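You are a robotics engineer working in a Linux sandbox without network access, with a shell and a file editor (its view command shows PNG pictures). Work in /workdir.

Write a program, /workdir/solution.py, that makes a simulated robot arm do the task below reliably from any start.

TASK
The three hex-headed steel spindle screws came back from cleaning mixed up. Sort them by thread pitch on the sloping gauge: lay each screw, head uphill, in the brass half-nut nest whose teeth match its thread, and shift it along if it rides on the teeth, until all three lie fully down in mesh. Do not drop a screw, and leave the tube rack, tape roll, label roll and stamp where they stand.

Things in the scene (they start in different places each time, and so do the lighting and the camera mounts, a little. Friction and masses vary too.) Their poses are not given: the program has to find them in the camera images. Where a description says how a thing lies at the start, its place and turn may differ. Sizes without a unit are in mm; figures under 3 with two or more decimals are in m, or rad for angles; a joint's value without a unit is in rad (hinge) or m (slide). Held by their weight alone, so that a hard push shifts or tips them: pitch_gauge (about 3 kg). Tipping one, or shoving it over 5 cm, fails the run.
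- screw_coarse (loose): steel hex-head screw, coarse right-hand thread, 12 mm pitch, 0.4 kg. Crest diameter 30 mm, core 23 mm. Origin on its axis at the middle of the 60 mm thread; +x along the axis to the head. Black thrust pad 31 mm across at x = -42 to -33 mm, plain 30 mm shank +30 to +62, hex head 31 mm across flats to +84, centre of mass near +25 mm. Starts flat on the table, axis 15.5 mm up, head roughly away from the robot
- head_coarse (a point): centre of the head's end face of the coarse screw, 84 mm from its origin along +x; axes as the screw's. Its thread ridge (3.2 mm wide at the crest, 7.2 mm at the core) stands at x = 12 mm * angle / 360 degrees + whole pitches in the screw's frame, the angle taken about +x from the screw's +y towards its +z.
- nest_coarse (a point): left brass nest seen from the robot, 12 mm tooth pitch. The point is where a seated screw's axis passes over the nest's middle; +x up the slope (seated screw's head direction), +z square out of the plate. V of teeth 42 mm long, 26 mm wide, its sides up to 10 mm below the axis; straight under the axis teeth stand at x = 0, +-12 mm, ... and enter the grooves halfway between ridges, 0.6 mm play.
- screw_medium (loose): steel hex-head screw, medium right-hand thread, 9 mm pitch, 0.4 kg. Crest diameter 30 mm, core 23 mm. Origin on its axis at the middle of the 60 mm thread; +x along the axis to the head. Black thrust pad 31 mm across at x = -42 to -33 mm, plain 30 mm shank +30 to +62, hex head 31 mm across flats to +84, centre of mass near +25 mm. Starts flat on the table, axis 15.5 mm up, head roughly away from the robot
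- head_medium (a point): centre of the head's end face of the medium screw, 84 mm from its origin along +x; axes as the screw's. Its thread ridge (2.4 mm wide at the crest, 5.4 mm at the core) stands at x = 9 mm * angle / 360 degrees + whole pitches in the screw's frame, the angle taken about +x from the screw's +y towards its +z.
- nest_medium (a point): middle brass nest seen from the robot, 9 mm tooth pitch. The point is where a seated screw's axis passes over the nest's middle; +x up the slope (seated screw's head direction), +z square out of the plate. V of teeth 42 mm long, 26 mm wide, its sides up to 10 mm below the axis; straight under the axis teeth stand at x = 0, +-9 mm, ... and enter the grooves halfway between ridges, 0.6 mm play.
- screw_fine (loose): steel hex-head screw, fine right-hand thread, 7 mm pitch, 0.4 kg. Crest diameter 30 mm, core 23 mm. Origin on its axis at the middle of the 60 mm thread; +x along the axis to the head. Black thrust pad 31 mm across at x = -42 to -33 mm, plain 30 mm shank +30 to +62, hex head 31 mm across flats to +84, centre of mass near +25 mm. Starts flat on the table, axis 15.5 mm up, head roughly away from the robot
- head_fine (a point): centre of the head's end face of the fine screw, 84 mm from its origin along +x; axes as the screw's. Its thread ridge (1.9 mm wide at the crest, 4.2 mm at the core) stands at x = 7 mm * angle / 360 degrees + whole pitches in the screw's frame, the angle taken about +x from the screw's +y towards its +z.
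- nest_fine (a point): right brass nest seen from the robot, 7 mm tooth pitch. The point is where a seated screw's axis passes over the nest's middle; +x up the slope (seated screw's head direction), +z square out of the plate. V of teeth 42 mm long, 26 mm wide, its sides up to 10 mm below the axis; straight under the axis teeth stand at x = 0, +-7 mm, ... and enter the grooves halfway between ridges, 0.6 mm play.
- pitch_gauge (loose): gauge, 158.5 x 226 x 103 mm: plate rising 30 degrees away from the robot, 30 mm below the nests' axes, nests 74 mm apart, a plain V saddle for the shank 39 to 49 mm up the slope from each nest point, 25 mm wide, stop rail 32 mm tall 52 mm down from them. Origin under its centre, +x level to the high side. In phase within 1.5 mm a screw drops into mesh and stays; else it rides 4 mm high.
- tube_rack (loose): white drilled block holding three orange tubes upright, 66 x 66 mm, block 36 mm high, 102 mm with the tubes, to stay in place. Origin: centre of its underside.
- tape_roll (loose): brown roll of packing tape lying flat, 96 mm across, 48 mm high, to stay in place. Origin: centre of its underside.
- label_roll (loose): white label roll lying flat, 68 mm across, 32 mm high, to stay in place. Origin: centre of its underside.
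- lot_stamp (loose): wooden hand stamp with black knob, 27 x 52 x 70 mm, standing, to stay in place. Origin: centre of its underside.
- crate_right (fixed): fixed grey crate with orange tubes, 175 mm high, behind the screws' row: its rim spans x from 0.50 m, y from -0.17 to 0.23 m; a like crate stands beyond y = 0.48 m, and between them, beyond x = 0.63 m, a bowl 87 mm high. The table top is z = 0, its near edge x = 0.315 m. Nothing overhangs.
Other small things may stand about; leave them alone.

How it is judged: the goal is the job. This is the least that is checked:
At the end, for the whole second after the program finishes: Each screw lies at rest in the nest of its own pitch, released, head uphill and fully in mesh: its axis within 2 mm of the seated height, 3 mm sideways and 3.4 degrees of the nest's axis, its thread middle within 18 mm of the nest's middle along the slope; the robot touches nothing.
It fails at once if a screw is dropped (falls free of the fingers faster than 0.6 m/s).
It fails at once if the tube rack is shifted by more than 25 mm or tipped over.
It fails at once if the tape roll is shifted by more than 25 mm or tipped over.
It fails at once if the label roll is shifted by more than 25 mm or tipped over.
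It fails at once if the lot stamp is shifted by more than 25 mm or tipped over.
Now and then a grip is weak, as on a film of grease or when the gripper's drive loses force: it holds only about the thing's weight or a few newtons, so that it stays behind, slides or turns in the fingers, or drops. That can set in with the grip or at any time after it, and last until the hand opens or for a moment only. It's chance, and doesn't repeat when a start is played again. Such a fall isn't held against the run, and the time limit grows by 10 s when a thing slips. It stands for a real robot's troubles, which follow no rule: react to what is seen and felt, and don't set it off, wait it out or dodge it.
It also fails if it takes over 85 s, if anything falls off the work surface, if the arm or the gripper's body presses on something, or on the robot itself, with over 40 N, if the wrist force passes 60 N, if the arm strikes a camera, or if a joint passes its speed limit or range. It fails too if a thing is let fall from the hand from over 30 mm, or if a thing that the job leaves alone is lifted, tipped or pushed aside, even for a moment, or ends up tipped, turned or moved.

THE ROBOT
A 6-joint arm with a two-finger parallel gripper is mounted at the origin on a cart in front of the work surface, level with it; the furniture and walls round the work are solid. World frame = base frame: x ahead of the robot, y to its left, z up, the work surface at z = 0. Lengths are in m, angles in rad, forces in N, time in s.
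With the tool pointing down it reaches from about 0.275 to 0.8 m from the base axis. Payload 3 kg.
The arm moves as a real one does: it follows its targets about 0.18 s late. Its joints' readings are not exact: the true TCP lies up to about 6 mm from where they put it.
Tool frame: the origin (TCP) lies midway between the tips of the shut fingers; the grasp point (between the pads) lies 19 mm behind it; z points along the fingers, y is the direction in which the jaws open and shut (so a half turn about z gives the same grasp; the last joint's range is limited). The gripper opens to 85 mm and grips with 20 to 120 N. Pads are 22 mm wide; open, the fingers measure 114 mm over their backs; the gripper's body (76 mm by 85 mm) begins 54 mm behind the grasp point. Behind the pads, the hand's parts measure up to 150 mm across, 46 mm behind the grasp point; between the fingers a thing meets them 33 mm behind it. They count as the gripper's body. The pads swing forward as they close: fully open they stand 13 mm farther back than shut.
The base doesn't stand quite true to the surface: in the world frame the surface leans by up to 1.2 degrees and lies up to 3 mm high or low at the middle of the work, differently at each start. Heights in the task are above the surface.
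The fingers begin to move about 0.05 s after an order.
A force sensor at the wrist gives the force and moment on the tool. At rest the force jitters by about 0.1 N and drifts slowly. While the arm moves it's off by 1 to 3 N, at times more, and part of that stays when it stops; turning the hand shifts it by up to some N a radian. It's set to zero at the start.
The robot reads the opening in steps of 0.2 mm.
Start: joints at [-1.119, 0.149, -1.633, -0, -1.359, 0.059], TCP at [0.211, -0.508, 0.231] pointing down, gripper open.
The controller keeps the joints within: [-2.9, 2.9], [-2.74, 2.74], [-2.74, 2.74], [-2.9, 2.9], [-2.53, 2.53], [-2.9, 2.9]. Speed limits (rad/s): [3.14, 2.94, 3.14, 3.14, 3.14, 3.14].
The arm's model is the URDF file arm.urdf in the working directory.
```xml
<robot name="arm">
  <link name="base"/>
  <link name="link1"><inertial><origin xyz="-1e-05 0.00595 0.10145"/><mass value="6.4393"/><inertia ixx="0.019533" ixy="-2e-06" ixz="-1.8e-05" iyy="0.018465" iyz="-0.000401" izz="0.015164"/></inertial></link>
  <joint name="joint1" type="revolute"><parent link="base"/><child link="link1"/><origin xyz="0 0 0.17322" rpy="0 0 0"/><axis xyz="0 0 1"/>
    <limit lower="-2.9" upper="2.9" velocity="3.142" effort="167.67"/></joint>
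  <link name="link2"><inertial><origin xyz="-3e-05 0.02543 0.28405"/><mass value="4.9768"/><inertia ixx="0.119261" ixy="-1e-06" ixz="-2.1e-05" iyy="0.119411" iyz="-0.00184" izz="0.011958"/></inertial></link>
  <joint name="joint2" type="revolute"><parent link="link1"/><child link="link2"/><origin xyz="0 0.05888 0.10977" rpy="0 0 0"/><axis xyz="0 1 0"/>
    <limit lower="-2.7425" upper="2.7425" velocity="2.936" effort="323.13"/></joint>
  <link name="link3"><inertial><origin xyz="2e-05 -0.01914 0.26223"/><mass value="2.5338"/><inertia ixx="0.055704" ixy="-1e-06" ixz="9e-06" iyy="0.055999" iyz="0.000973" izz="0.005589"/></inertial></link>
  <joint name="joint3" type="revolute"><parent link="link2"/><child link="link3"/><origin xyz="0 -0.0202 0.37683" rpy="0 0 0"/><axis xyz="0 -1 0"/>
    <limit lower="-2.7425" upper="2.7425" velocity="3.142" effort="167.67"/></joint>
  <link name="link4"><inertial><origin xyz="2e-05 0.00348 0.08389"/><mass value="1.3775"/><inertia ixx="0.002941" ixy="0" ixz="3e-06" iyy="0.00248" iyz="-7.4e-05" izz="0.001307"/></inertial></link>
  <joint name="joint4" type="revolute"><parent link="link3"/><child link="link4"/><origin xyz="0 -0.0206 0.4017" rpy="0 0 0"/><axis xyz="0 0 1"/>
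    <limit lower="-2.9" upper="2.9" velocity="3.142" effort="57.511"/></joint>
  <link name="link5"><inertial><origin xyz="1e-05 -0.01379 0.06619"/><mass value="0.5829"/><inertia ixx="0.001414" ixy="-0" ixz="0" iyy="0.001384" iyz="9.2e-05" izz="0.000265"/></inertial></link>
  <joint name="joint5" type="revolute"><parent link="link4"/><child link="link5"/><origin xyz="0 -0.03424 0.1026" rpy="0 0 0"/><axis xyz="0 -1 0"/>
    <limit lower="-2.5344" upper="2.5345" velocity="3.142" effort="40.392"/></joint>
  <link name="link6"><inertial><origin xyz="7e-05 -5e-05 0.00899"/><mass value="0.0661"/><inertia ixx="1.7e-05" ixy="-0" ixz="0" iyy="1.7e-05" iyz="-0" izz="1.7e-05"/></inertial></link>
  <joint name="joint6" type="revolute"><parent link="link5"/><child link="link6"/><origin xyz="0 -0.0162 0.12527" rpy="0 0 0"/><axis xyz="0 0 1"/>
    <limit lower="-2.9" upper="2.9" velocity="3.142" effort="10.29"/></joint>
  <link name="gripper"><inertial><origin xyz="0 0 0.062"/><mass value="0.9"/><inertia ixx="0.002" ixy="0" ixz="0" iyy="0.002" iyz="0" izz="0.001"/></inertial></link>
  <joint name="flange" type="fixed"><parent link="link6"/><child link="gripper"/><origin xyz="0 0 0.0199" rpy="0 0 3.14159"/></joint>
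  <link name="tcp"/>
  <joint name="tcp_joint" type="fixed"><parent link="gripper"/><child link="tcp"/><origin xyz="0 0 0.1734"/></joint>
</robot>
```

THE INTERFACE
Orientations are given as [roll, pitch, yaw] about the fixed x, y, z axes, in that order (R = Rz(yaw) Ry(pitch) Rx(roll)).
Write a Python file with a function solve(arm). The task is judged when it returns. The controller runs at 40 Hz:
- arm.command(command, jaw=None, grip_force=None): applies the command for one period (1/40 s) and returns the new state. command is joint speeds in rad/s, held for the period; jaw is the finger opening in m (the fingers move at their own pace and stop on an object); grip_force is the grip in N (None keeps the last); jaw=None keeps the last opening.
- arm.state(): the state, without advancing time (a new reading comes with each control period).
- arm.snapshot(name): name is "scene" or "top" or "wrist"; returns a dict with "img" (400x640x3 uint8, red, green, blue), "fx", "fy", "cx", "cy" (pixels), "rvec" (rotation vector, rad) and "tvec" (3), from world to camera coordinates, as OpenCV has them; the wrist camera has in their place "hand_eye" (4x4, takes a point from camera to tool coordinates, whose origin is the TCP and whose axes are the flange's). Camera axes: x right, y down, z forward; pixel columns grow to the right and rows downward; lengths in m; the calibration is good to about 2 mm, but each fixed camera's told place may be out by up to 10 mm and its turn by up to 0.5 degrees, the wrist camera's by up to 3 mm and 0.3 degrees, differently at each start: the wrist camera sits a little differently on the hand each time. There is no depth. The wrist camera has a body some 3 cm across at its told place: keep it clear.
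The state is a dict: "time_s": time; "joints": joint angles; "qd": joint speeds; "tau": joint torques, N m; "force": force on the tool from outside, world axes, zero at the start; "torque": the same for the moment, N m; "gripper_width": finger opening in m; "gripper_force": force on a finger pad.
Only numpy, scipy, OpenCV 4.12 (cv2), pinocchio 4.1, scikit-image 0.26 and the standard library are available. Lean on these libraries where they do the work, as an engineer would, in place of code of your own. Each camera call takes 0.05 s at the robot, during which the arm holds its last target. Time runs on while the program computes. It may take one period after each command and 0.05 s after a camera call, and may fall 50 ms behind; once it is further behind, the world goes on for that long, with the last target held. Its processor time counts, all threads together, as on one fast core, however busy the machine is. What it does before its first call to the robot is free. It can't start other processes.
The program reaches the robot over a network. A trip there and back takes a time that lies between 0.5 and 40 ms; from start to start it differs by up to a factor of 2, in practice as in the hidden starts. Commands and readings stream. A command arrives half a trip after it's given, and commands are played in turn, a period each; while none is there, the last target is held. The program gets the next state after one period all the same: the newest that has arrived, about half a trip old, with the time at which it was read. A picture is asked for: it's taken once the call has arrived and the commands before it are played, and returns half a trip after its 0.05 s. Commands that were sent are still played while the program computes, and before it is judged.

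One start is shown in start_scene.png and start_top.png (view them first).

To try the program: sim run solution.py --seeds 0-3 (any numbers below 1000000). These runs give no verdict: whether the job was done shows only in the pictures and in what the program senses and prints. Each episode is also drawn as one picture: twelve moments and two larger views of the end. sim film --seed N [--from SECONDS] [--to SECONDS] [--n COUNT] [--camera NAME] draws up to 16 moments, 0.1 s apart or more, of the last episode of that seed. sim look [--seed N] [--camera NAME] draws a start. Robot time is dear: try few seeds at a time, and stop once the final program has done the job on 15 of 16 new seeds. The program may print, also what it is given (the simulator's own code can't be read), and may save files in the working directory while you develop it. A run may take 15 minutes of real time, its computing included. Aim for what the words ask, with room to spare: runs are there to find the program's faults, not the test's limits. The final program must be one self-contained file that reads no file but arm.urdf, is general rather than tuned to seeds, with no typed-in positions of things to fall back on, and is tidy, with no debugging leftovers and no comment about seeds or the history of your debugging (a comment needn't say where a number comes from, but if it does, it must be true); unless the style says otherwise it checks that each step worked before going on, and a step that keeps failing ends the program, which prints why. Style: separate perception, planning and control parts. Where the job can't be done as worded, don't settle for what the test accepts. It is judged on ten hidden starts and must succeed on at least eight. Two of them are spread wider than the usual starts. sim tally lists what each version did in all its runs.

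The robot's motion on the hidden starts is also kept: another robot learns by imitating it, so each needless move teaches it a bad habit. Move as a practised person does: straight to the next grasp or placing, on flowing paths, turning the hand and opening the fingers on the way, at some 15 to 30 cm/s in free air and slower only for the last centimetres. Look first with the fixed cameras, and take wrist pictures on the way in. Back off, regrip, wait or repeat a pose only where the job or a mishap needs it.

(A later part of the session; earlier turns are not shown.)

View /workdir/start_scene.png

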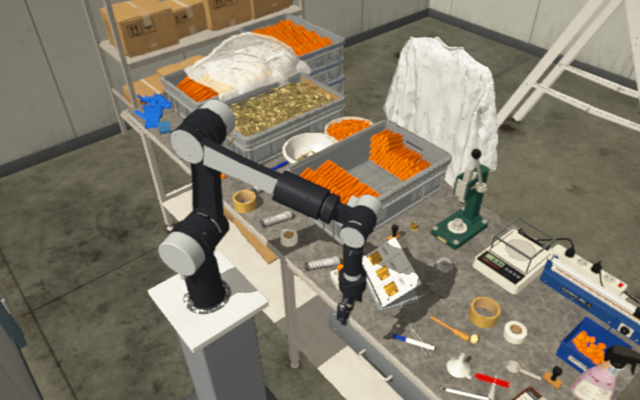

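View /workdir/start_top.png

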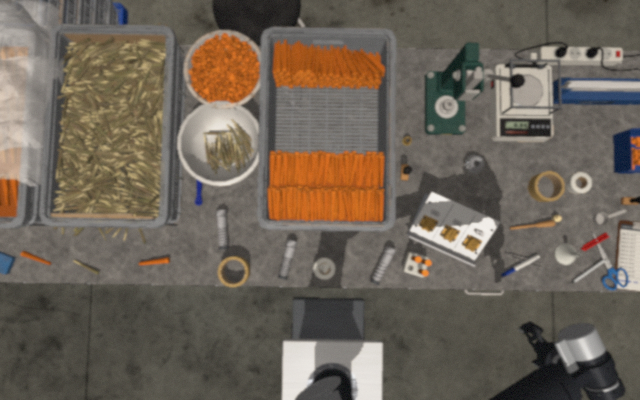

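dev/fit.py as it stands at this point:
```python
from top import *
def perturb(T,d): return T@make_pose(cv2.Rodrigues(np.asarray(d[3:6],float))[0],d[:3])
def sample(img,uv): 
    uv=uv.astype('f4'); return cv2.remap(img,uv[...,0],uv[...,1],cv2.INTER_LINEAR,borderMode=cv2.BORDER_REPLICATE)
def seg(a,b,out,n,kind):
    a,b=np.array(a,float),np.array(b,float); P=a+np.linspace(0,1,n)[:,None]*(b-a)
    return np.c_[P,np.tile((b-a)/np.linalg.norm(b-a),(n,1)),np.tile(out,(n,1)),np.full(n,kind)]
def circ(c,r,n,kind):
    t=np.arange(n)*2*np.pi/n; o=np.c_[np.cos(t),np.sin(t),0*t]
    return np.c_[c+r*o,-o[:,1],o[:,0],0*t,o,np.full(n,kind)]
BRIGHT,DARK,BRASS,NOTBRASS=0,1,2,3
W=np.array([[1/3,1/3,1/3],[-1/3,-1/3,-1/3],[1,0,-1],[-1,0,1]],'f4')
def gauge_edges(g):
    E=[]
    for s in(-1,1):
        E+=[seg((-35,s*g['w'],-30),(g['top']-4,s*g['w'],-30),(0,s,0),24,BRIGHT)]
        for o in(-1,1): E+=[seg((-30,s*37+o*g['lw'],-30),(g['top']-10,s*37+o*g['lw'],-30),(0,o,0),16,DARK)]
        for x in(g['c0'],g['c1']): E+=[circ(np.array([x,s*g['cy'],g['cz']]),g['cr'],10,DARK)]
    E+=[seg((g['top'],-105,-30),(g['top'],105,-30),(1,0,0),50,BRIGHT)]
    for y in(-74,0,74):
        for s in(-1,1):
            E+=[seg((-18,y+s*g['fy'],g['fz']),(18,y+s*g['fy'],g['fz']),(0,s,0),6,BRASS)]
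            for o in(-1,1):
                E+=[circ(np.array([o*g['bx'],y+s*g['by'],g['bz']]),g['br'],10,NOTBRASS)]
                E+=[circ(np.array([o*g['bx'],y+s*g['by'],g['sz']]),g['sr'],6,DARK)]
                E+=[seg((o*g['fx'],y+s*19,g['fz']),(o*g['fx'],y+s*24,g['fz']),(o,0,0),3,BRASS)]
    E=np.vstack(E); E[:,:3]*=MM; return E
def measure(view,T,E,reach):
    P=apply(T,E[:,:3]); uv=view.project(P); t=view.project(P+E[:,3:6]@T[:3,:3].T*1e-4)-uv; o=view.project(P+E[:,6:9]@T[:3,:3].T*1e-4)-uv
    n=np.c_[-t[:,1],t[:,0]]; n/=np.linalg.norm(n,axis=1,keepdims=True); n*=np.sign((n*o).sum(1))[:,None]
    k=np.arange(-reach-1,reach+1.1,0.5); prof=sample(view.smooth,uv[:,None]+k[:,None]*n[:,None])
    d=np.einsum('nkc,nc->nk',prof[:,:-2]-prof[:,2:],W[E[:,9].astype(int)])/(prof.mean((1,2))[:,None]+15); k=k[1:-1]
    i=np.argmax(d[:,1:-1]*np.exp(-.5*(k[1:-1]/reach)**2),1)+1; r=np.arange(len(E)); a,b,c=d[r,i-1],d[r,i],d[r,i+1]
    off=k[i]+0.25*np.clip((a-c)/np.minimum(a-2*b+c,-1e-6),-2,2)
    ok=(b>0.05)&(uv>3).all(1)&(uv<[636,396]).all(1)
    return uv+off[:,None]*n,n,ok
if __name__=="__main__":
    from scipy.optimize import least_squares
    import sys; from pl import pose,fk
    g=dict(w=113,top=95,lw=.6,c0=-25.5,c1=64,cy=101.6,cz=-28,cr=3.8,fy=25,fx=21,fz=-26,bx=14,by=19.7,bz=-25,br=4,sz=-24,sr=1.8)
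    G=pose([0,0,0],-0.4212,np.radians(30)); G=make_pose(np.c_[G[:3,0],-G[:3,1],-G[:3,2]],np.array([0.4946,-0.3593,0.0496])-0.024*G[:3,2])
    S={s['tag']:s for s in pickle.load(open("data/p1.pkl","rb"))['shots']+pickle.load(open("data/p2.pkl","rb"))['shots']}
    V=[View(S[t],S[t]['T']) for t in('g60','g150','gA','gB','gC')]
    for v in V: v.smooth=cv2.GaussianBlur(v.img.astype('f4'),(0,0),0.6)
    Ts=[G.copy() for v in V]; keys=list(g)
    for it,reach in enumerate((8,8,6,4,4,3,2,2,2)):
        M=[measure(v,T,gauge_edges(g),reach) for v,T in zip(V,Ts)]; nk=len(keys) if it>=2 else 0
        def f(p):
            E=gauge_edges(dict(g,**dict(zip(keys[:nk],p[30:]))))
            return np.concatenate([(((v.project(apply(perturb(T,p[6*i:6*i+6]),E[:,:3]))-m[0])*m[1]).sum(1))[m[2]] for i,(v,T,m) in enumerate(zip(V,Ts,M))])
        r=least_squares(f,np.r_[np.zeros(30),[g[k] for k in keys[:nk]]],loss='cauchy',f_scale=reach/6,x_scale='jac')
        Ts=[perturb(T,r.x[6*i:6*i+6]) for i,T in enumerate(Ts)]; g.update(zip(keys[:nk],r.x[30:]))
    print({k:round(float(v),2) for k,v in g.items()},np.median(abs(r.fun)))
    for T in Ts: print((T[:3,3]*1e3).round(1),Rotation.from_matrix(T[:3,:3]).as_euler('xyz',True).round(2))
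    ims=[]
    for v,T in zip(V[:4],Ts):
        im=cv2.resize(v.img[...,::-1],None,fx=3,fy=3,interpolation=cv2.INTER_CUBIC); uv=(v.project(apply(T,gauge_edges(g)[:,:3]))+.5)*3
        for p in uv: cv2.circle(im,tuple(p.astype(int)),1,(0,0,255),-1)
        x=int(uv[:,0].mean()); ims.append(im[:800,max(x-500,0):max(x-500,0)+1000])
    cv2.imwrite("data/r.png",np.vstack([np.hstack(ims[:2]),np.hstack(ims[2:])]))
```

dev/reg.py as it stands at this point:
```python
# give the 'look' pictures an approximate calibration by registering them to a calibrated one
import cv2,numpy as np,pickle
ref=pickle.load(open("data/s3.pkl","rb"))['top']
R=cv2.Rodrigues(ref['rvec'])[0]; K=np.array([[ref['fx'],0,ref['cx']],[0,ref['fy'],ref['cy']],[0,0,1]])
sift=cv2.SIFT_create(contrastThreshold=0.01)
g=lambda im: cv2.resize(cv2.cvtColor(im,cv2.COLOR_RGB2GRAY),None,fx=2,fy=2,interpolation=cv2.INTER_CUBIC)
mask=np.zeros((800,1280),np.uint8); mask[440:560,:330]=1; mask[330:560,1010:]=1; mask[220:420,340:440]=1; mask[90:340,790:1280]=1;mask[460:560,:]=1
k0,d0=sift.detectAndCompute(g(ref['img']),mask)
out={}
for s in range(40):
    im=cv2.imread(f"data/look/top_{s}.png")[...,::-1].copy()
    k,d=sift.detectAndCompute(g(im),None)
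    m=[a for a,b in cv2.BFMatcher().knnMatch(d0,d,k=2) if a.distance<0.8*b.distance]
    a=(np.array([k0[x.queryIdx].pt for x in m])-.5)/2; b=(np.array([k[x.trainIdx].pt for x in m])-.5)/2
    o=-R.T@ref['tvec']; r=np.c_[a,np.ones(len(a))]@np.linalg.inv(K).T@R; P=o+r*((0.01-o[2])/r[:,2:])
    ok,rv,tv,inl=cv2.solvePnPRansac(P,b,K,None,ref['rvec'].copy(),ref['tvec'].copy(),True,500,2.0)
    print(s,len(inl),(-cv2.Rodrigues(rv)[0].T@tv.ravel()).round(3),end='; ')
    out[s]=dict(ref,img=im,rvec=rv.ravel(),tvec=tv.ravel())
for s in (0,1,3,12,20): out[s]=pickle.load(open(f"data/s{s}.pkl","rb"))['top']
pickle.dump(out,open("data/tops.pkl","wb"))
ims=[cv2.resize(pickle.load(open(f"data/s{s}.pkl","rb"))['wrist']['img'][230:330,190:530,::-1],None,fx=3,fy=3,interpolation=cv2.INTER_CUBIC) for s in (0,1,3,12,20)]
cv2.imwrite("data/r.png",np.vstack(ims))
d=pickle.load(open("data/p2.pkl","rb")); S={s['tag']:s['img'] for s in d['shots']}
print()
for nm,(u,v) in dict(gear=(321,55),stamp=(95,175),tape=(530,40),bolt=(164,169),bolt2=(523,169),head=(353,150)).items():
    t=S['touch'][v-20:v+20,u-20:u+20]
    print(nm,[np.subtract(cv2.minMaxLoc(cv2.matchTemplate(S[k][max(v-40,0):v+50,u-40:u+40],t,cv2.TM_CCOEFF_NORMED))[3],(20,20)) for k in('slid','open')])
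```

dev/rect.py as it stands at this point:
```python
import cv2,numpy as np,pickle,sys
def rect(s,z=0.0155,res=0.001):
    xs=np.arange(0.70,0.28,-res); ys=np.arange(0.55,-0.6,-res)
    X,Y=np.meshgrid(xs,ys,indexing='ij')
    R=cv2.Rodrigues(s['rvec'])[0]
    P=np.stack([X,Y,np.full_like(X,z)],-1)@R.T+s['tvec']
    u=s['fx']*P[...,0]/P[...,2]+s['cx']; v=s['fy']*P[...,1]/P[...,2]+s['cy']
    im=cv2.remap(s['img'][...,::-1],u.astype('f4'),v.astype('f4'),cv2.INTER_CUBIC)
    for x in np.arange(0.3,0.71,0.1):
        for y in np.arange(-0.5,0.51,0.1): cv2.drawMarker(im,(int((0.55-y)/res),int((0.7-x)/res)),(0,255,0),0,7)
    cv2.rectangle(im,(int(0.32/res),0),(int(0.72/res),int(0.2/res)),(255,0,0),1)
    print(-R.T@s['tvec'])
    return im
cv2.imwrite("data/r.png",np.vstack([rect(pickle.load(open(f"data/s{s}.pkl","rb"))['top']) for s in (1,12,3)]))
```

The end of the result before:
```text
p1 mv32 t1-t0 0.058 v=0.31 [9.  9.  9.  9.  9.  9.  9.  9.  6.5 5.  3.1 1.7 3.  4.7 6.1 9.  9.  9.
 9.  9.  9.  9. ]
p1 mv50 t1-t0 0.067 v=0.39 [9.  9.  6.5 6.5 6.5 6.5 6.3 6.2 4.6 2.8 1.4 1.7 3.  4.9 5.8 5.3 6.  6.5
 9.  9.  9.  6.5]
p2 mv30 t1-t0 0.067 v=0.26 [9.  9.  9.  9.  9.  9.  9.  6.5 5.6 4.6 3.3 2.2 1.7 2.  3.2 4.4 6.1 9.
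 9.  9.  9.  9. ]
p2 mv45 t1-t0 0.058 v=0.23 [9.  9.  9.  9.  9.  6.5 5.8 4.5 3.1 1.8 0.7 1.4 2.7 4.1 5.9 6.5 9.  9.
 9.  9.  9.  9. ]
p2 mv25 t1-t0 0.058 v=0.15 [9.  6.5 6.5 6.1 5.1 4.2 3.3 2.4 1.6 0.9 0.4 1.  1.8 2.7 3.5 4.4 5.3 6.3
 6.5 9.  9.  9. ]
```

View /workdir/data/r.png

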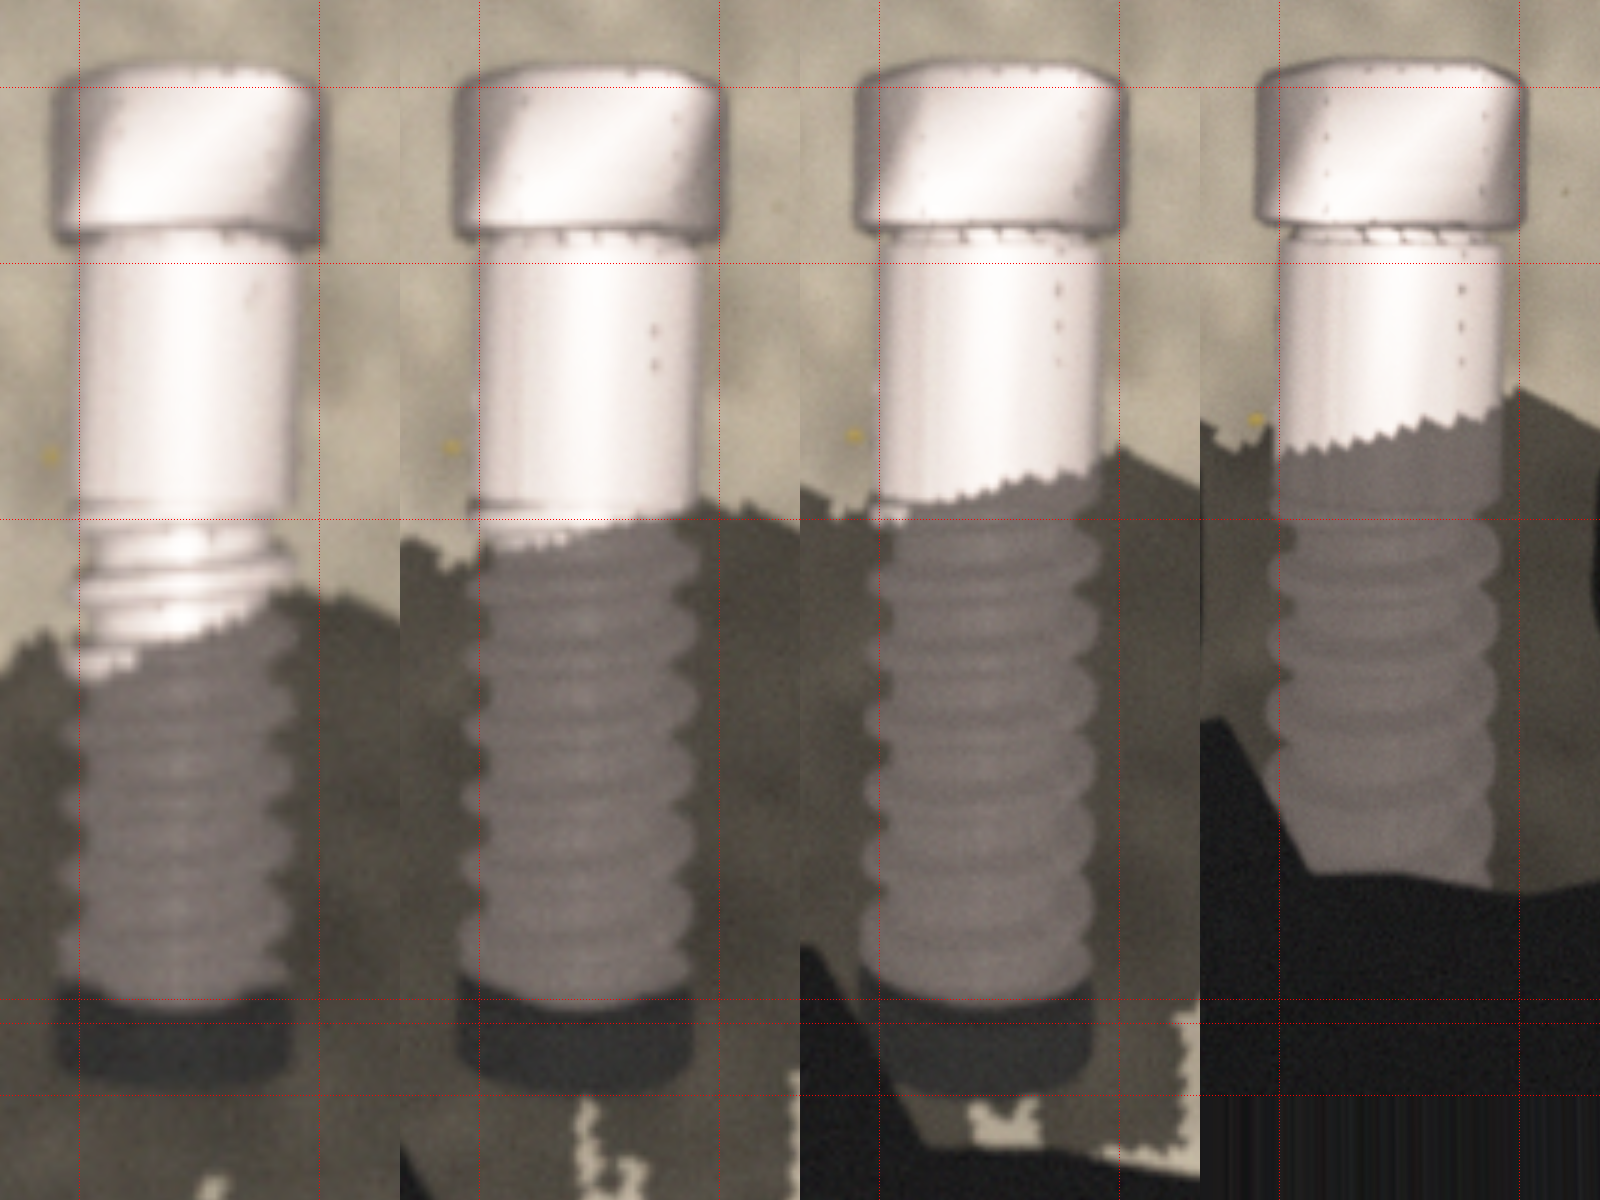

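```bash
cd /workdir; mkdir -p src; cat > src/a_head.py <<'E'
"""Sort three spindle screws by thread pitch into the half-nut nests of a sloping gauge.

The top camera gives rough places. The wrist camera measures each screw, its pitch and the
phase of its thread on the way in, and then the held screw against the gauge, so that the screw
is lowered in phase with the teeth. The wrist force tells when it is down, and a picture on the
way out checks that it lies in mesh.

Frames: a screw's x runs along its axis to the head, and z stands square on a flat of the head.
The gauge's frame is that of its middle nest. The tool's x points to the camera's side, which
is kept over the screw's head.
"""
import itertools
from collections import deque
from dataclasses import dataclass

import cv2
import numpy as np
import pinocchio as pin
from scipy.interpolate import CubicHermiteSpline, CubicSpline
from scipy.spatial.transform import Rotation

cv2.setNumThreads(1)

MM = 1e-3
DEG = np.pi / 180

NEST_Y = {12 * MM: 74 * MM, 9 * MM: 0.0, 7 * MM: -74 * MM}   # pitch -> place across the gauge
GAUGE_SLOPE = 30 * DEG
NEST_HEIGHT = 70 * MM        # of the nest points above the table
AXIS_HEIGHT = 15.5 * MM      # of a screw that lies on the table
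TABLE_EDGE = 0.315
# The fixed things as boxes: x from, x to, y from, y to, height.
FIXTURES = ((0.50, 1.10, -0.17, 0.23, 0.175),
            (0.50, 1.10, 0.48, 0.88, 0.175),
            (0.63, 1.10, 0.23, 0.48, 0.087))


class Failure(Exception):
    """A step did not work."""


def frame(rotation=np.eye(3), origin=(0, 0, 0)):
    pose = np.eye(4)
    pose[:3, :3], pose[:3, 3] = rotation, origin
    return pose


def offset(x=0.0, y=0.0, z=0.0, roll=0.0, pitch=0.0, yaw=0.0):
    return frame(pin.rpy.rpyToMatrix(roll, pitch, yaw), (x, y, z))


def inverse(pose):
    return frame(pose[:3, :3].T, -pose[:3, :3].T @ pose[:3, 3])


def apply(pose, points):
    return np.asarray(points) @ pose[:3, :3].T + pose[:3, 3]


def moved(pose, shift):
    return frame(pose[:3, :3], pose[:3, 3] + shift)


def heading(pose):
    return np.arctan2(pose[1, 0], pose[0, 0])


def wrap(value, period):
    return (value + period / 2) % period - period / 2


E
cat > src/b_perc.py <<'E'
# ======================================================================================
# Perception
# ======================================================================================

class View:
    """A picture together with the pose of the camera that took it."""

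    def __init__(self, shot, tool=None):
        self.rgb = cv2.GaussianBlur(shot["img"].astype(np.float32), (3, 3), 0.6)
        self.focal = np.array([shot["fx"], shot["fy"]])
        self.centre = np.array([shot["cx"], shot["cy"]])
        self.tool = tool
        if tool is None:
            rotation = cv2.Rodrigues(np.asarray(shot["rvec"], float))[0]
            self.pose = inverse(frame(rotation, np.ravel(shot["tvec"])))
        else:
            self.pose = tool @ np.asarray(shot["hand_eye"])
        self.from_world = inverse(self.pose)

    def project(self, points):
        local = apply(self.from_world, points)
        return local[..., :2] / local[..., 2:] * self.focal + self.centre

    def sample(self, pixels):
        """Colours at a two-dimensional array of pixel positions."""
        return cv2.remap(self.rgb, pixels.astype(np.float32), None, cv2.INTER_LINEAR,
                         borderMode=cv2.BORDER_REPLICATE)

    def rectify(self, image, plane, xs, ys):
        """The image laid on the xy plane of a frame: rows run along xs, columns along ys."""
        grid = np.c_[plane[:3, 1] * (ys[1] - ys[0]), plane[:3, 0] * (xs[1] - xs[0]),
                     apply(plane, (xs[0], ys[0], 0)) - self.pose[:3, 3]]
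        lens = np.diag([*self.focal, 1.0])
        lens[:2, 2] = self.centre
        return cv2.warpPerspective(image, lens @ self.from_world[:3, :3] @ grid, (len(ys), len(xs)),
                                   flags=cv2.INTER_LINEAR | cv2.WARP_INVERSE_MAP,
                                   borderMode=cv2.BORDER_REPLICATE)

    def greyness(self):
        """Log brightness in which coloured things come out dark."""
        red, green, blue = cv2.split(self.rgb)
        return np.log(np.minimum(np.minimum(red, green), blue) + 8)


# ---- Rough places -------------------------------------------------------------------

def screw_likeness(grey, step):
    """For each cell of a rectified picture, how well a screw with its origin there and its axis
    down the rows explains it: a bright bar that ends in a black pad. 1 is a perfect match."""
    def cells(mm):
        return round(mm * MM / step)

    def mean(image, length, width):
        return cv2.blur(image, (cells(width) // 2 * 2 + 1, cells(length) // 2 * 2 + 1))

    def at(image, x, y=0):
        return np.roll(image, (-cells(x), -cells(y)), (0, 1))

    side, across = mean(grey, 12, 2), mean(grey, 2, 18)
    ridge = np.tanh((mean(grey, 12, 12) - np.maximum(at(side, 0, 20), at(side, 0, -20))) / 0.25)
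    pad = at(across, -39)
    return (0.6 * at(mean(ridge, 104, 0), 26)
            + 0.2 * np.tanh((at(across, -26) - pad) / 0.5)
            + 0.1 * np.tanh((at(across, -51) - pad) / 0.2)
            + 0.1 * np.tanh((at(across, 77) - at(across, 92)) / 0.3))


def screw_candidates(view, centre, reach, turns, step):
    """(likeness, pose) of screw-like things in the xy plane of `centre`, the best first. `reach`
    is the half size of the area searched, `turns` the headings tried, both in that frame."""
    grey, found = view.greyness(), []
    for turn in turns:
        plane = centre @ offset(yaw=turn)
        half = np.abs(offset(yaw=turn)[:2, :2]) @ reach
        xs = np.arange(-half[0] - 55 * MM, half[0] + 96 * MM, step)
        ys = np.arange(-half[1] - 24 * MM, half[1] + 24 * MM, step)
        score = screw_likeness(view.rectify(grey, plane, xs, ys), step)
        score[(np.abs(xs) > half[0])[:, None] | (np.abs(ys) > half[1])] = 0
        peaks = (score > 0.3) & (score >= cv2.dilate(score, np.ones((9, 9), np.uint8)))
        found += [(score[i, j], moved(plane, plane[:3, :2] @ (xs[i], ys[j])))
                  for i, j in zip(*np.nonzero(peaks))]
    return sorted(found, key=lambda candidate: -candidate[0])


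class Survey:
    """What the top camera shows: the gauge, the things that stand about, and screws."""

    STEP = 4 * MM

    def __init__(self, view):
        self.view = view
        self.xs, self.ys = np.arange(0.26, 0.74, self.STEP), np.arange(-0.64, 0.56, self.STEP)
        self.grid = np.stack(np.meshgrid(self.xs, self.ys, indexing="ij"), -1).astype(np.float32)
        self.red, self.green, self.blue = cv2.split(view.rgb + 8)
        warmth = (self.red - self.blue) / (self.red + self.blue)
        self.warmth = warmth - np.median(self._level(warmth, 0)[self.on_open_table(self.grid)])

    def _level(self, image, height):
        return self.view.rectify(image.astype(np.float32), offset(z=height), self.xs, self.ys)

    def _ring_mean(self, image, inner_mm, outer_mm):
        n = int(outer_mm * MM / self.STEP) + 1
        radius = np.hypot(*np.mgrid[-n:n + 1, -n:n + 1]) * self.STEP / MM
        ring = ((radius >= inner_mm) & (radius <= outer_mm)).astype(np.float32)
        return cv2.filter2D(image, -1, ring / ring.sum())

    @staticmethod
    def on_open_table(points):
        x, y = points[..., 0], points[..., 1]
        free = (x > TABLE_EDGE) & (x < 0.66) & (y > -0.5) & (y < 0.56)
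        for x0, x1, y0, y1, _ in FIXTURES:
            free &= ~((x > x0 - 10 * MM) & (x < x1) & (y > y0 - 5 * MM) & (y < y1 + 5 * MM))
        return free

    @staticmethod
    def off_gauge(points, gauge):
        local = (points[..., :2] - gauge[:2, 3]) @ offset(yaw=heading(gauge))[:2, :2]
        return (np.abs(local[..., 0] - 25 * MM) > 95 * MM) | (np.abs(local[..., 1]) > 130 * MM)

    def gauge(self):
        """The gauge's pose, from three patches of brass in a row."""
        redness = (self.red - self.green) / (self.red + self.green)
        brass = self._level((self.warmth > 0.2) & (redness < 0.22), NEST_HEIGHT - 15 * MM)
        patch = self._ring_mean(brass, 0, 20) - self._ring_mean(brass, 34, 42)
        peaks = (patch > 0.35) & (patch >= cv2.dilate(patch, np.ones((9, 9), np.uint8)))
        centres = (self._ring_mean(self.grid * brass[..., None], 0, 32)[peaks]
                   / self._ring_mean(brass, 0, 32)[peaks][:, None])
        centres = centres[self.on_open_table(centres)]

        def misfit(row):
            right, middle, left = row
            return (abs(np.linalg.norm(left - right) - 148 * MM)
                    + np.linalg.norm(left + right - 2 * middle))

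        row = min(itertools.combinations(sorted(centres, key=lambda c: c[1]), 3),
                  key=misfit, default=None)
        if row is None or misfit(row) > 25 * MM:
            raise Failure("the top camera does not show the gauge's three nests")
        across = (row[2] - row[0]).astype(float)
        yaw = np.arctan2(-across[0], across[1])
        level = moved(offset(yaw=yaw), (*np.mean(row, 0), NEST_HEIGHT))
        return level @ offset(x=-10 * MM, pitch=-GAUGE_SLOPE)

    def bystanders(self, gauge):
        """Tape roll, tube rack and label roll as upright cylinders: x, y, radius, height."""
        zone = self.on_open_table(self.grid) & self.off_gauge(self.grid, gauge)
        zone &= (self.grid[..., 0] < 0.58) & (self.grid[..., 1] > -0.45)

        def take(score):
            best = self.grid.reshape(-1, 2)[np.argmax(np.where(zone, score, -np.inf))]
            zone[np.linalg.norm(self.grid - best, axis=-1) < 65 * MM] = False
            return best

        brown = np.clip(self._level(self.warmth, 48 * MM), -0.05, 0.3)
        tape = take(self._ring_mean(brown, 39, 47) - self._ring_mean(brown, 53, 60))
        block = self._level(np.log(self.red), 36 * MM)
        tubes = self._ring_mean(self._level(self.warmth > 0.3, 70 * MM), 0, 36)
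        rack = take(np.tanh((self._ring_mean(block, 15, 34) - self._ring_mean(block, 48, 56)) / 0.7)
                    * np.tanh(tubes / 0.1))
        white = self._level(np.log(self.blue), 32 * MM)
        label = take(self._ring_mean(white, 22, 32) - self._ring_mean(white, 38, 46))
        return np.array([(*tape, 48 * MM, 48 * MM), (*label, 34 * MM, 32 * MM),
                         (*rack, 46 * MM, 36 * MM), (*rack, 33 * MM, 102 * MM)])

    def screws(self, gauge, bystanders, turns):
        """(likeness, pose) of the distinct screw-like things on the table, the best first."""
        distinct, middles = [], []
        for likeness, pose in screw_candidates(self.view, offset(0.48, 0.04, AXIS_HEIGHT),
                                               (0.17, 0.52), turns, self.STEP):
            if likeness < 0.5:
                break
            middle = apply(pose, (21 * MM, 0, 0))
            if (self.on_open_table(middle) and self.off_gauge(middle, gauge)
                    and all(np.linalg.norm(middle - other) > 45 * MM for other in middles)
                    and np.all(np.linalg.norm(bystanders[:, :2] - middle[:2], axis=1)
                               > bystanders[:, 2])):
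                distinct.append((likeness, pose))
                middles.append(middle)
        return distinct


# ---- Exact poses from edges ---------------------------------------------------------
# A row of an edge model holds a point, the edge's direction there, the direction out of the
# shape, and how the inside differs from the outside.

BRIGHTER, DARKER, BRASSIER, GREYER, UNLIKE = range(5)
CONTRAST = np.array([[1 / 3] * 3, [-1 / 3] * 3, [1, 0, -1], [-1, 0, 1], [0, 0, 0]], np.float32)


def edge_line(start_mm, end_mm, outward, count, kind):
    start, end = np.multiply(start_mm, MM), np.multiply(end_mm, MM)
    rows = np.empty((count, 10))
    rows[:, :3] = start + ((np.arange(count) + 0.5) / count)[:, None] * (end - start)
    rows[:, 3:] = (*(end - start) / np.linalg.norm(end - start), *outward, kind)
    return rows


def edge_disc(centre_mm, radius_mm, kind):
    angle = np.arange(10) * np.pi / 5
    outward = np.c_[np.cos(angle), np.sin(angle), np.zeros(10)]
    return np.c_[(centre_mm + radius_mm * outward) * MM, np.cross((0, 0, 1), outward), outward,
                 np.full(10, kind)]


def gauge_edges():
    """The plate's rim, its two scribed lines and four bolts; the nests' flanges and bolts."""
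    rows = [edge_line((97.6, -108, -30), (97.6, 108, -30), (1, 0, 0), 54, BRIGHTER)]
    for side in (-1, 1):
        rim = side * 112.15
        rows.append(edge_line((-35, rim, -30), (95, rim, -30), (0, side, 0), 24, BRIGHTER))
        rows += [edge_disc((x, side * 102.8, -27.8), 4.3, DARKER) for x in (-25.7, 64.9)]
        for other in (-1, 1):
            line = side * 37 + other * 0.7
            rows.append(edge_line((-30, line, -30), (90, line, -30), (0, other, 0), 14, DARKER))
    for nest, side in itertools.product(np.array(list(NEST_Y.values())) / MM, (-1, 1)):
        rim = nest + side * 24.4
        rows.append(edge_line((-20, rim, -26.3), (20, rim, -26.3), (0, side, 0), 6, BRASSIER))
        for end in (-1, 1):
            rows.append(edge_disc((end * 13.95, nest + side * 19.55, -23), 3.9, GREYER))
            rows.append(edge_line((end * 21, nest + side * 17, -26.3), (end * 21, rim, -26.3),
                                  (end, 0, 0), 4, BRASSIER))
    return np.vstack(rows)


GAUGE_EDGES = gauge_edges()


def silhouette_angles(eye, radius):
    """The angles about a screw's axis (from y towards z) at which a cylinder's outline lies."""
    spread = np.arccos(radius / np.hypot(eye[1], eye[2]))
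    return np.arctan2(eye[2], eye[1]) + np.array([-spread, spread])


def screw_edges(eye):
    """The outline of shank, head and pad as seen from `eye`, a point in the screw's frame."""
    def ring(x, radius, angle):
        return np.array([x, radius * np.cos(angle), radius * np.sin(angle)])

    rows, facing = [], np.arctan2(eye[2], eye[1])
    for start, end, radius, count in ((33, 60, 15, 12), (-41, -34, 15.5, 4)):
        for angle in silhouette_angles(eye, radius * MM):
            rows.append(edge_line(ring(start, radius, angle), ring(end, radius, angle),
                                  ring(0, 1, angle), count, UNLIKE))
    corners = np.arange(6) * np.pi / 3
    for angle in silhouette_angles(eye, 17.9 * MM):
        corner = corners[np.argmax(np.cos(corners - angle))]
        rows.append(edge_line(ring(65, 17.9, corner), ring(81, 17.9, corner), ring(0, 1, angle),
                              7, UNLIKE))
    for corner in corners:
        towards = np.cos(corner + np.pi / 6 - facing)
        for x, outward, shown in ((84, 1, towards * np.sign(84 * MM - eye[0])), (62, -1, towards)):
            if shown > 0.3:
                rows.append(edge_line(ring(x, HR, corner), ring(x, HR, corner + np.pi / 3),
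                                      (outward, 0, 0), round(8 * shown), UNLIKE))
    arc = facing + np.linspace(-1.1, 1.1, 8)
    rows += [edge_line(ring(-42, 15.5, a), ring(-42, 15.5, b), (-1, 0, 0), 3, DARKER)
             for a, b in zip(arc, arc[1:])]
    return np.vstack(rows)

HR=17.4

def edge_profiles(view, pose, edges, reach):
    """For each model point its pixel, its outward normal in the picture, offsets along that
    normal, and the strength of the expected edge at each offset."""
    points = apply(pose, edges[:, :3])
    pixels = view.project(points)
    along = view.project(points + 1e-4 * edges[:, 3:6] @ pose[:3, :3].T) - pixels
    outward = view.project(points + 1e-4 * edges[:, 6:9] @ pose[:3, :3].T) - pixels
    normals = along[:, ::-1] * (1, -1) / np.linalg.norm(along, axis=1, keepdims=True)
    normals *= np.where(np.sum(normals * outward, axis=1) < 0, -1, 1)[:, None]
    offsets = np.arange(-reach - 1, reach + 1.1, 0.5)
    colours = view.sample(pixels[:, None] + offsets[:, None] * normals[:, None])
    change, kinds = colours[:, :-2] - colours[:, 2:], edges[:, 9].astype(int)
    strength = np.where((kinds == UNLIKE)[:, None], np.sqrt(np.mean(change ** 2, axis=2)),
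                        np.einsum("nkc,nc->nk", change, CONTRAST[kinds]))
    strength /= colours.mean(axis=(1, 2))[:, None] + 15
    return pixels, normals, offsets[1:-1], strength


def fit_edges(view, pose, edges, spread, reaches):
    """Refine a pose until the model's edges lie on the picture's. `spread` is how far the first
    guess may be out, along and about its own axes; `reaches` are the search widths of the
    rounds, in pixels. Returns the pose and the share of the edge points that were matched."""
    prior, total, rows = np.diag(np.asarray(spread) ** -2.0), np.zeros(6), np.arange(len(edges))
    for reach in reaches:
        pixels, normals, offsets, strength = edge_profiles(view, pose, edges, reach)
        peak = 1 + np.argmax(strength[:, 1:-1] * np.exp(-0.5 * (offsets[1:-1] / reach) ** 2), 1)
        before, top, after = (strength[rows, peak + k] for k in (-1, 0, 1))
        gap = offsets[peak] + 0.25 * np.clip(
            (before - after) / np.minimum(before - 2 * top + after, -1e-6), -2, 2)
        seen = np.clip(top / 0.04 - 0.8, 0, 1)

        to_camera = view.from_world @ pose
        local = apply(to_camera, edges[:, :3])
        slope = normals * view.focal / local[:, 2:]
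        slope = np.c_[slope, -np.sum(slope * local[:, :2], 1) / local[:, 2]] @ to_camera[:3, :3]
        jacobian = np.c_[slope, np.cross(edges[:, :3], slope)]
        change = np.zeros(6)
        for scale in (reach / 2, reach / 3, reach / 4, reach / 4):
            residual = gap - jacobian @ change
            weighted = jacobian.T * (seen / (1 + (residual / scale) ** 2))
            change = np.linalg.solve(weighted @ jacobian + prior, weighted @ gap - prior @ total)
        total += change
        pose = pose @ frame(pin.exp3(change[3:]), change[:3])
    return pose, np.mean((seen > 0.5) & (np.abs(residual) < 1.0))


def unhidden(view, pose, edges, screws=()):
    """The edges that are in the picture and behind neither the hand nor one of the screws."""
    pixels = view.project(apply(pose, edges[:, :3]))
    covered = cv2.morphologyEx((cv2.extractChannel(view.rgb, 0) < 32).astype(np.uint8),
                               cv2.MORPH_OPEN, np.ones((11, 11), np.uint8))
    covered[:225] = 0
    box = np.array(list(itertools.product((-43, 85), (-16, 16), (-12, 12)))) * MM
    for screw in screws:
        outline = cv2.convexHull(view.project(apply(screw, box)).astype(np.int32))
        cv2.fillConvexPoly(covered, outline, 1)
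    covered = cv2.dilate(covered, np.ones((7, 7), np.uint8))
    covered[[0, -1]] = covered[:, [0, -1]] = 1
    columns, rows = np.clip(pixels, 0, np.array(covered.shape[::-1]) - 1).astype(int).T
    return edges[covered[rows, columns] == 0]


def acquire_gauge(view, guess, screws):
    """Slide a rough guess across the line of sight to where most of its edges are found."""
    edges = unhidden(view, guess, GAUGE_EDGES, screws)
    edges = edges[np.isin(edges[:, 9], (BRIGHTER, BRASSIER, GREYER))]
    if len(edges) < 40:
        return guess
    _, normals, offsets, strength = edge_profiles(view, guess, edges, 40)
    support = cv2.dilate(np.clip(strength / 0.15, 0, 1), np.ones((1, 9), np.uint8))
    shifts = np.array(list(itertools.product(range(-28, 29, 2), repeat=2)))
    index = np.rint((shifts @ normals.T - offsets[0]) * 2).astype(int)
    best = shifts[np.argmax(support[np.arange(len(edges)), index].sum(axis=1))]
    depth = apply(view.from_world @ guess, (30 * MM, 0, -30 * MM))[2]
    return moved(guess, view.pose[:3, :2] @ (best / view.focal * depth))


def locate_gauge(view, guess, screws, rough):
    """The gauge's pose in a wrist picture in which `screws` may cover parts of it."""
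    if rough:
        guess = acquire_gauge(view, guess, screws)
        guess, _ = fit_edges(view, guess, unhidden(view, guess, GAUGE_EDGES, screws),
                             [10 * MM] * 3 + [1.5 * DEG] * 3, (9, 7, 5, 4))
    edges = unhidden(view, guess, GAUGE_EDGES, screws)
    if len(edges) < 60:
        raise Failure("the gauge is not in view")
    pose, matched = fit_edges(view, guess, edges, [3 * MM] * 3 + [0.4 * DEG] * 3, (6, 4, 2, 2))
    DBG("gauge",view,pose,edges,matched)
    if matched < 0.4:
        raise Failure("the wrist picture does not match the gauge")
    return pose


def fit_screw(view, guess, spread, reaches):
    eye = apply(inverse(guess), view.pose[:3, 3])
    edges = unhidden(view, guess, screw_edges(eye))
    if len(edges) < 20:
        return guess, 0.0
    r = fit_edges(view, guess, edges, spread, reaches)
    DBG("screw",view,r[0],edges,r[1])
    return r


def thread_signals(view, screw):
    """Per pitch, the wave that the thread makes in the screw's outline, as a complex number
    whose angle is its phase, and the share of the screw's markings that has this period."""
    eye = apply(inverse(screw), view.pose[:3, 3])
    xs = np.arange(-26, 27, 0.5) * MM
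    sides = silhouette_angles(eye, 14 * MM)
    faces = sides.mean() + np.linspace(-0.7, 0.7, 7)

    def colours(angles, radius):
        points = np.stack(np.broadcast_arrays(xs, radius * np.cos(angles)[:, None],
                                              radius * np.sin(angles)[:, None]), -1)
        return view.sample(view.project(apply(screw, points)))

    bands = np.array([colours(sides, r * MM) for r in np.arange(11.5, 16.1, 0.5)])
    level = cv2.blur(bands.mean(axis=(0, 3)), (15, 1)) + 15
    steps = np.linalg.norm(bands[2:] - bands[:-2], axis=-1) / level
    crest, groove = steps[-2:].mean(0), steps[:4].mean(0)
    outline = (crest - groove) / (cv2.blur(crest + groove, (21, 1)) + 0.05)
    shading = np.log(colours(faces, 14 * MM).mean(-1) + 8)
    shading = np.tanh((shading - cv2.blur(shading, (25, 1))) / 0.1)

    def wave(signal, angles, pitch):
        signal = (signal - signal.mean(1, keepdims=True)) * np.sqrt(np.hanning(len(xs)))
        turn = np.exp(1j * (2 * np.pi * xs / pitch - angles[:, None]))
        return np.mean(signal * turn) / (np.sqrt(np.mean(signal ** 2)) + 1e-9)

    return {pitch: (wave(outline, sides, pitch), abs(wave(shading, faces, pitch)))
            for pitch in NEST_Y}


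E
cat > dev/t_screw.py <<'E'
import pickle,time
DB=[]
def DBG(*a): DB.append(a)
exec(open("src/a_head.py").read()+open("src/b_perc.py").read())
np.set_printoptions(linewidth=200,suppress=True,precision=2)
S={s['tag']+f:s for f in"12" for s in pickle.load(open(f"data/p{f}.pkl","rb"))['shots']}
t=time.process_time(); sv=Survey(View(pickle.load(open("data/p2.pkl","rb"))['top'])); G=sv.gauge(); by=sv.bystanders(G); sc=sv.screws(G,by,np.arange(-66,67,6)*DEG); print(time.process_time()-t,G,by,[(s,p[:2,3]) for s,p in sc])
g0=[p for s,p in sc if abs(p[1,3]-.2)<.05][0]
ims=[]
for tag in('s2201','s1001','s501','s1502','s802','s402'):
    t=time.process_time(); v=View(S[tag],S[tag]['T']); c=screw_candidates(v,g0,(.03,.03),np.arange(-9,10,3)*DEG,2*MM); t1=time.process_time()
    p,m=fit_screw(v,c[0][1],[5*MM,5*MM,10*MM,.001,.7*DEG,3*DEG],(7,5,3))
    p,m=fit_screw(v,p,[5*MM,5*MM,10*MM,.001,.7*DEG,3*DEG],(3,2)); t2=time.process_time()
    th=thread_signals(v,p); t3=time.process_time()
    print(tag,"%.3f %.3f %.3f"%(t1-t,t2-t1,t3-t2),"%.2f"%c[0][0],p[:3,3]*1e3,pin.rpy.matrixToRpy(p[:3,:3])/DEG,"%.2f"%m,{k*1e3:"%.2f %.2f x0=%.2f"%(abs(a),b,np.angle(a)/2/np.pi*k*1e3) for k,(a,b) in th.items()})
    im=v.rectify(v.rgb[...,::-1].astype('u1'),p,np.arange(-55,95,.125)*MM,np.arange(-20,20,.125)*MM)
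    e=DB[-1][3]; eye=apply(inverse(p),v.pose[:3,3]); q=eye+(e[:,:3]-eye)*(eye[2]/(eye[2]-e[:,2:3]))
    for x,y,_ in q*1e3: cv2.circle(im,(int((y+20)*8),int((x+55)*8)),2,(0,0,255),-1)
    ims.append(im[::-1,::-1])
cv2.imwrite("data/r.png",np.hstack(ims))
for tag in('gA2','gB2','h802','h402','h182','touch2','slid2','open2','up2'):
    t=time.process_time(); v=View(S[tag],S[tag]['T']); p=locate_gauge(v,G,[] if tag[0]=='g' else [v.tool@offset(roll=np.pi,z=.003)@offset(pitch=12*DEG)@offset(x=-.025)],True)
    print(tag,"%.3f"%(time.process_time()-t),p[:3,3]*1e3,pin.rpy.matrixToRpy(p[:3,:3])/DEG,len(DB[-1][3]),DB[-1][4])
E
python dev/t_screw.py
```

View /workdir/data/r.png

```text
0.5946366300000001 [[ 0.8   0.4  -0.46  0.49]
 [-0.34  0.92  0.2  -0.37]
 [ 0.5   0.    0.87  0.07]
 [ 0.    0.    0.    1.  ]] [[ 0.38  0.3   0.05  0.05]
 [ 0.39 -0.02  0.03  0.03]
 [ 0.37 -0.26  0.05  0.04]
 [ 0.37 -0.26  0.03  0.1 ]] [(np.float32(0.82534266), array([0.39, 0.45])), (np.float32(0.8234618), array([ 0.41, -0.16])), (np.float32(0.7997733), array([0.41, 0.2 ]))]
s2201 0.042 0.019 0.004 0.90 [398.79 198.88   9.4 ] [-0.01  0.34 26.6 ] 0.85 {12.0: '0.08 0.03 x0=-4.01', 9.000000000000002: '0.53 0.08 x0=1.17', 7.0: '0.06 0.04 x0=-0.41'}
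s1001 0.067 0.017 0.005 0.77 [401.45 200.84  35.16] [ 0.   -0.34 20.88] 0.33 {12.0: '0.05 0.21 x0=4.40', 9.000000000000002: '0.25 0.07 x0=0.06', 7.0: '0.18 0.12 x0=0.21'}
s501 0.058 0.017 0.004 0.76 [408.56 206.53   9.75] [-0.01 -0.08 23.49] 0.24 {12.0: '0.03 0.04 x0=-3.71', 9.000000000000002: '0.13 0.19 x0=1.75', 7.0: '0.09 0.06 x0=1.29'}
s1502 0.065 0.016 0.004 0.90 [402.15 201.86   4.72] [-0.    0.09 26.4 ] 0.66 {12.0: '0.07 0.15 x0=0.33', 9.000000000000002: '0.52 0.16 x0=0.12', 7.0: '0.01 0.04 x0=-2.81'}
s802 0.058 0.017 0.004 0.92 [402.02 201.36   4.26] [-0.04  0.26 26.49] 0.57 {12.0: '0.06 0.07 x0=-0.20', 9.000000000000002: '0.60 0.43 x0=0.03', 7.0: '0.07 0.04 x0=-2.50'}
s402 0.066 0.018 0.004 0.92 [403.08 202.21   6.71] [-0.01  1.23 26.17] 0.54 {12.0: '0.03 0.05 x0=0.04', 9.000000000000002: '0.55 0.46 x0=-0.56', 7.0: '0.05 0.04 x0=-3.44'}
gA2 0.065 [ 486.91 -355.69   69.35] [  1.26 -30.2  -24.15] 333 0.9219219219219219
gB2 0.093 [ 487.39 -355.93   69.57] [  1.48 -30.44 -24.06] 402 0.9402985074626866
h802 0.077 [ 487.13 -355.89   69.73] [  1.54 -30.4  -24.07] 308 0.8603896103896104
h402 0.085 [ 487.44 -356.15   70.07] [  1.49 -30.37 -24.02] 310 0.7387096774193549
h182 0.084 [ 487.58 -356.28   70.37] [  1.5  -30.29 -24.03] 295 0.7966101694915254
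touch2 0.066 [ 488.77 -356.92   70.47] [  1.51 -30.27 -24.15] 277 0.8339350180505415
slid2 0.083 [ 494.86 -359.64   70.48] [  1.47 -30.29 -24.54] 281 0.797153024911032
open2 0.081 [ 494.8  -359.46   70.42] [  1.52 -30.25 -24.52] 281 0.7473309608540926
up2 0.087 [ 494.46 -359.38   70.14] [  1.56 -30.32 -24.55] 290 0.696551724137931
```

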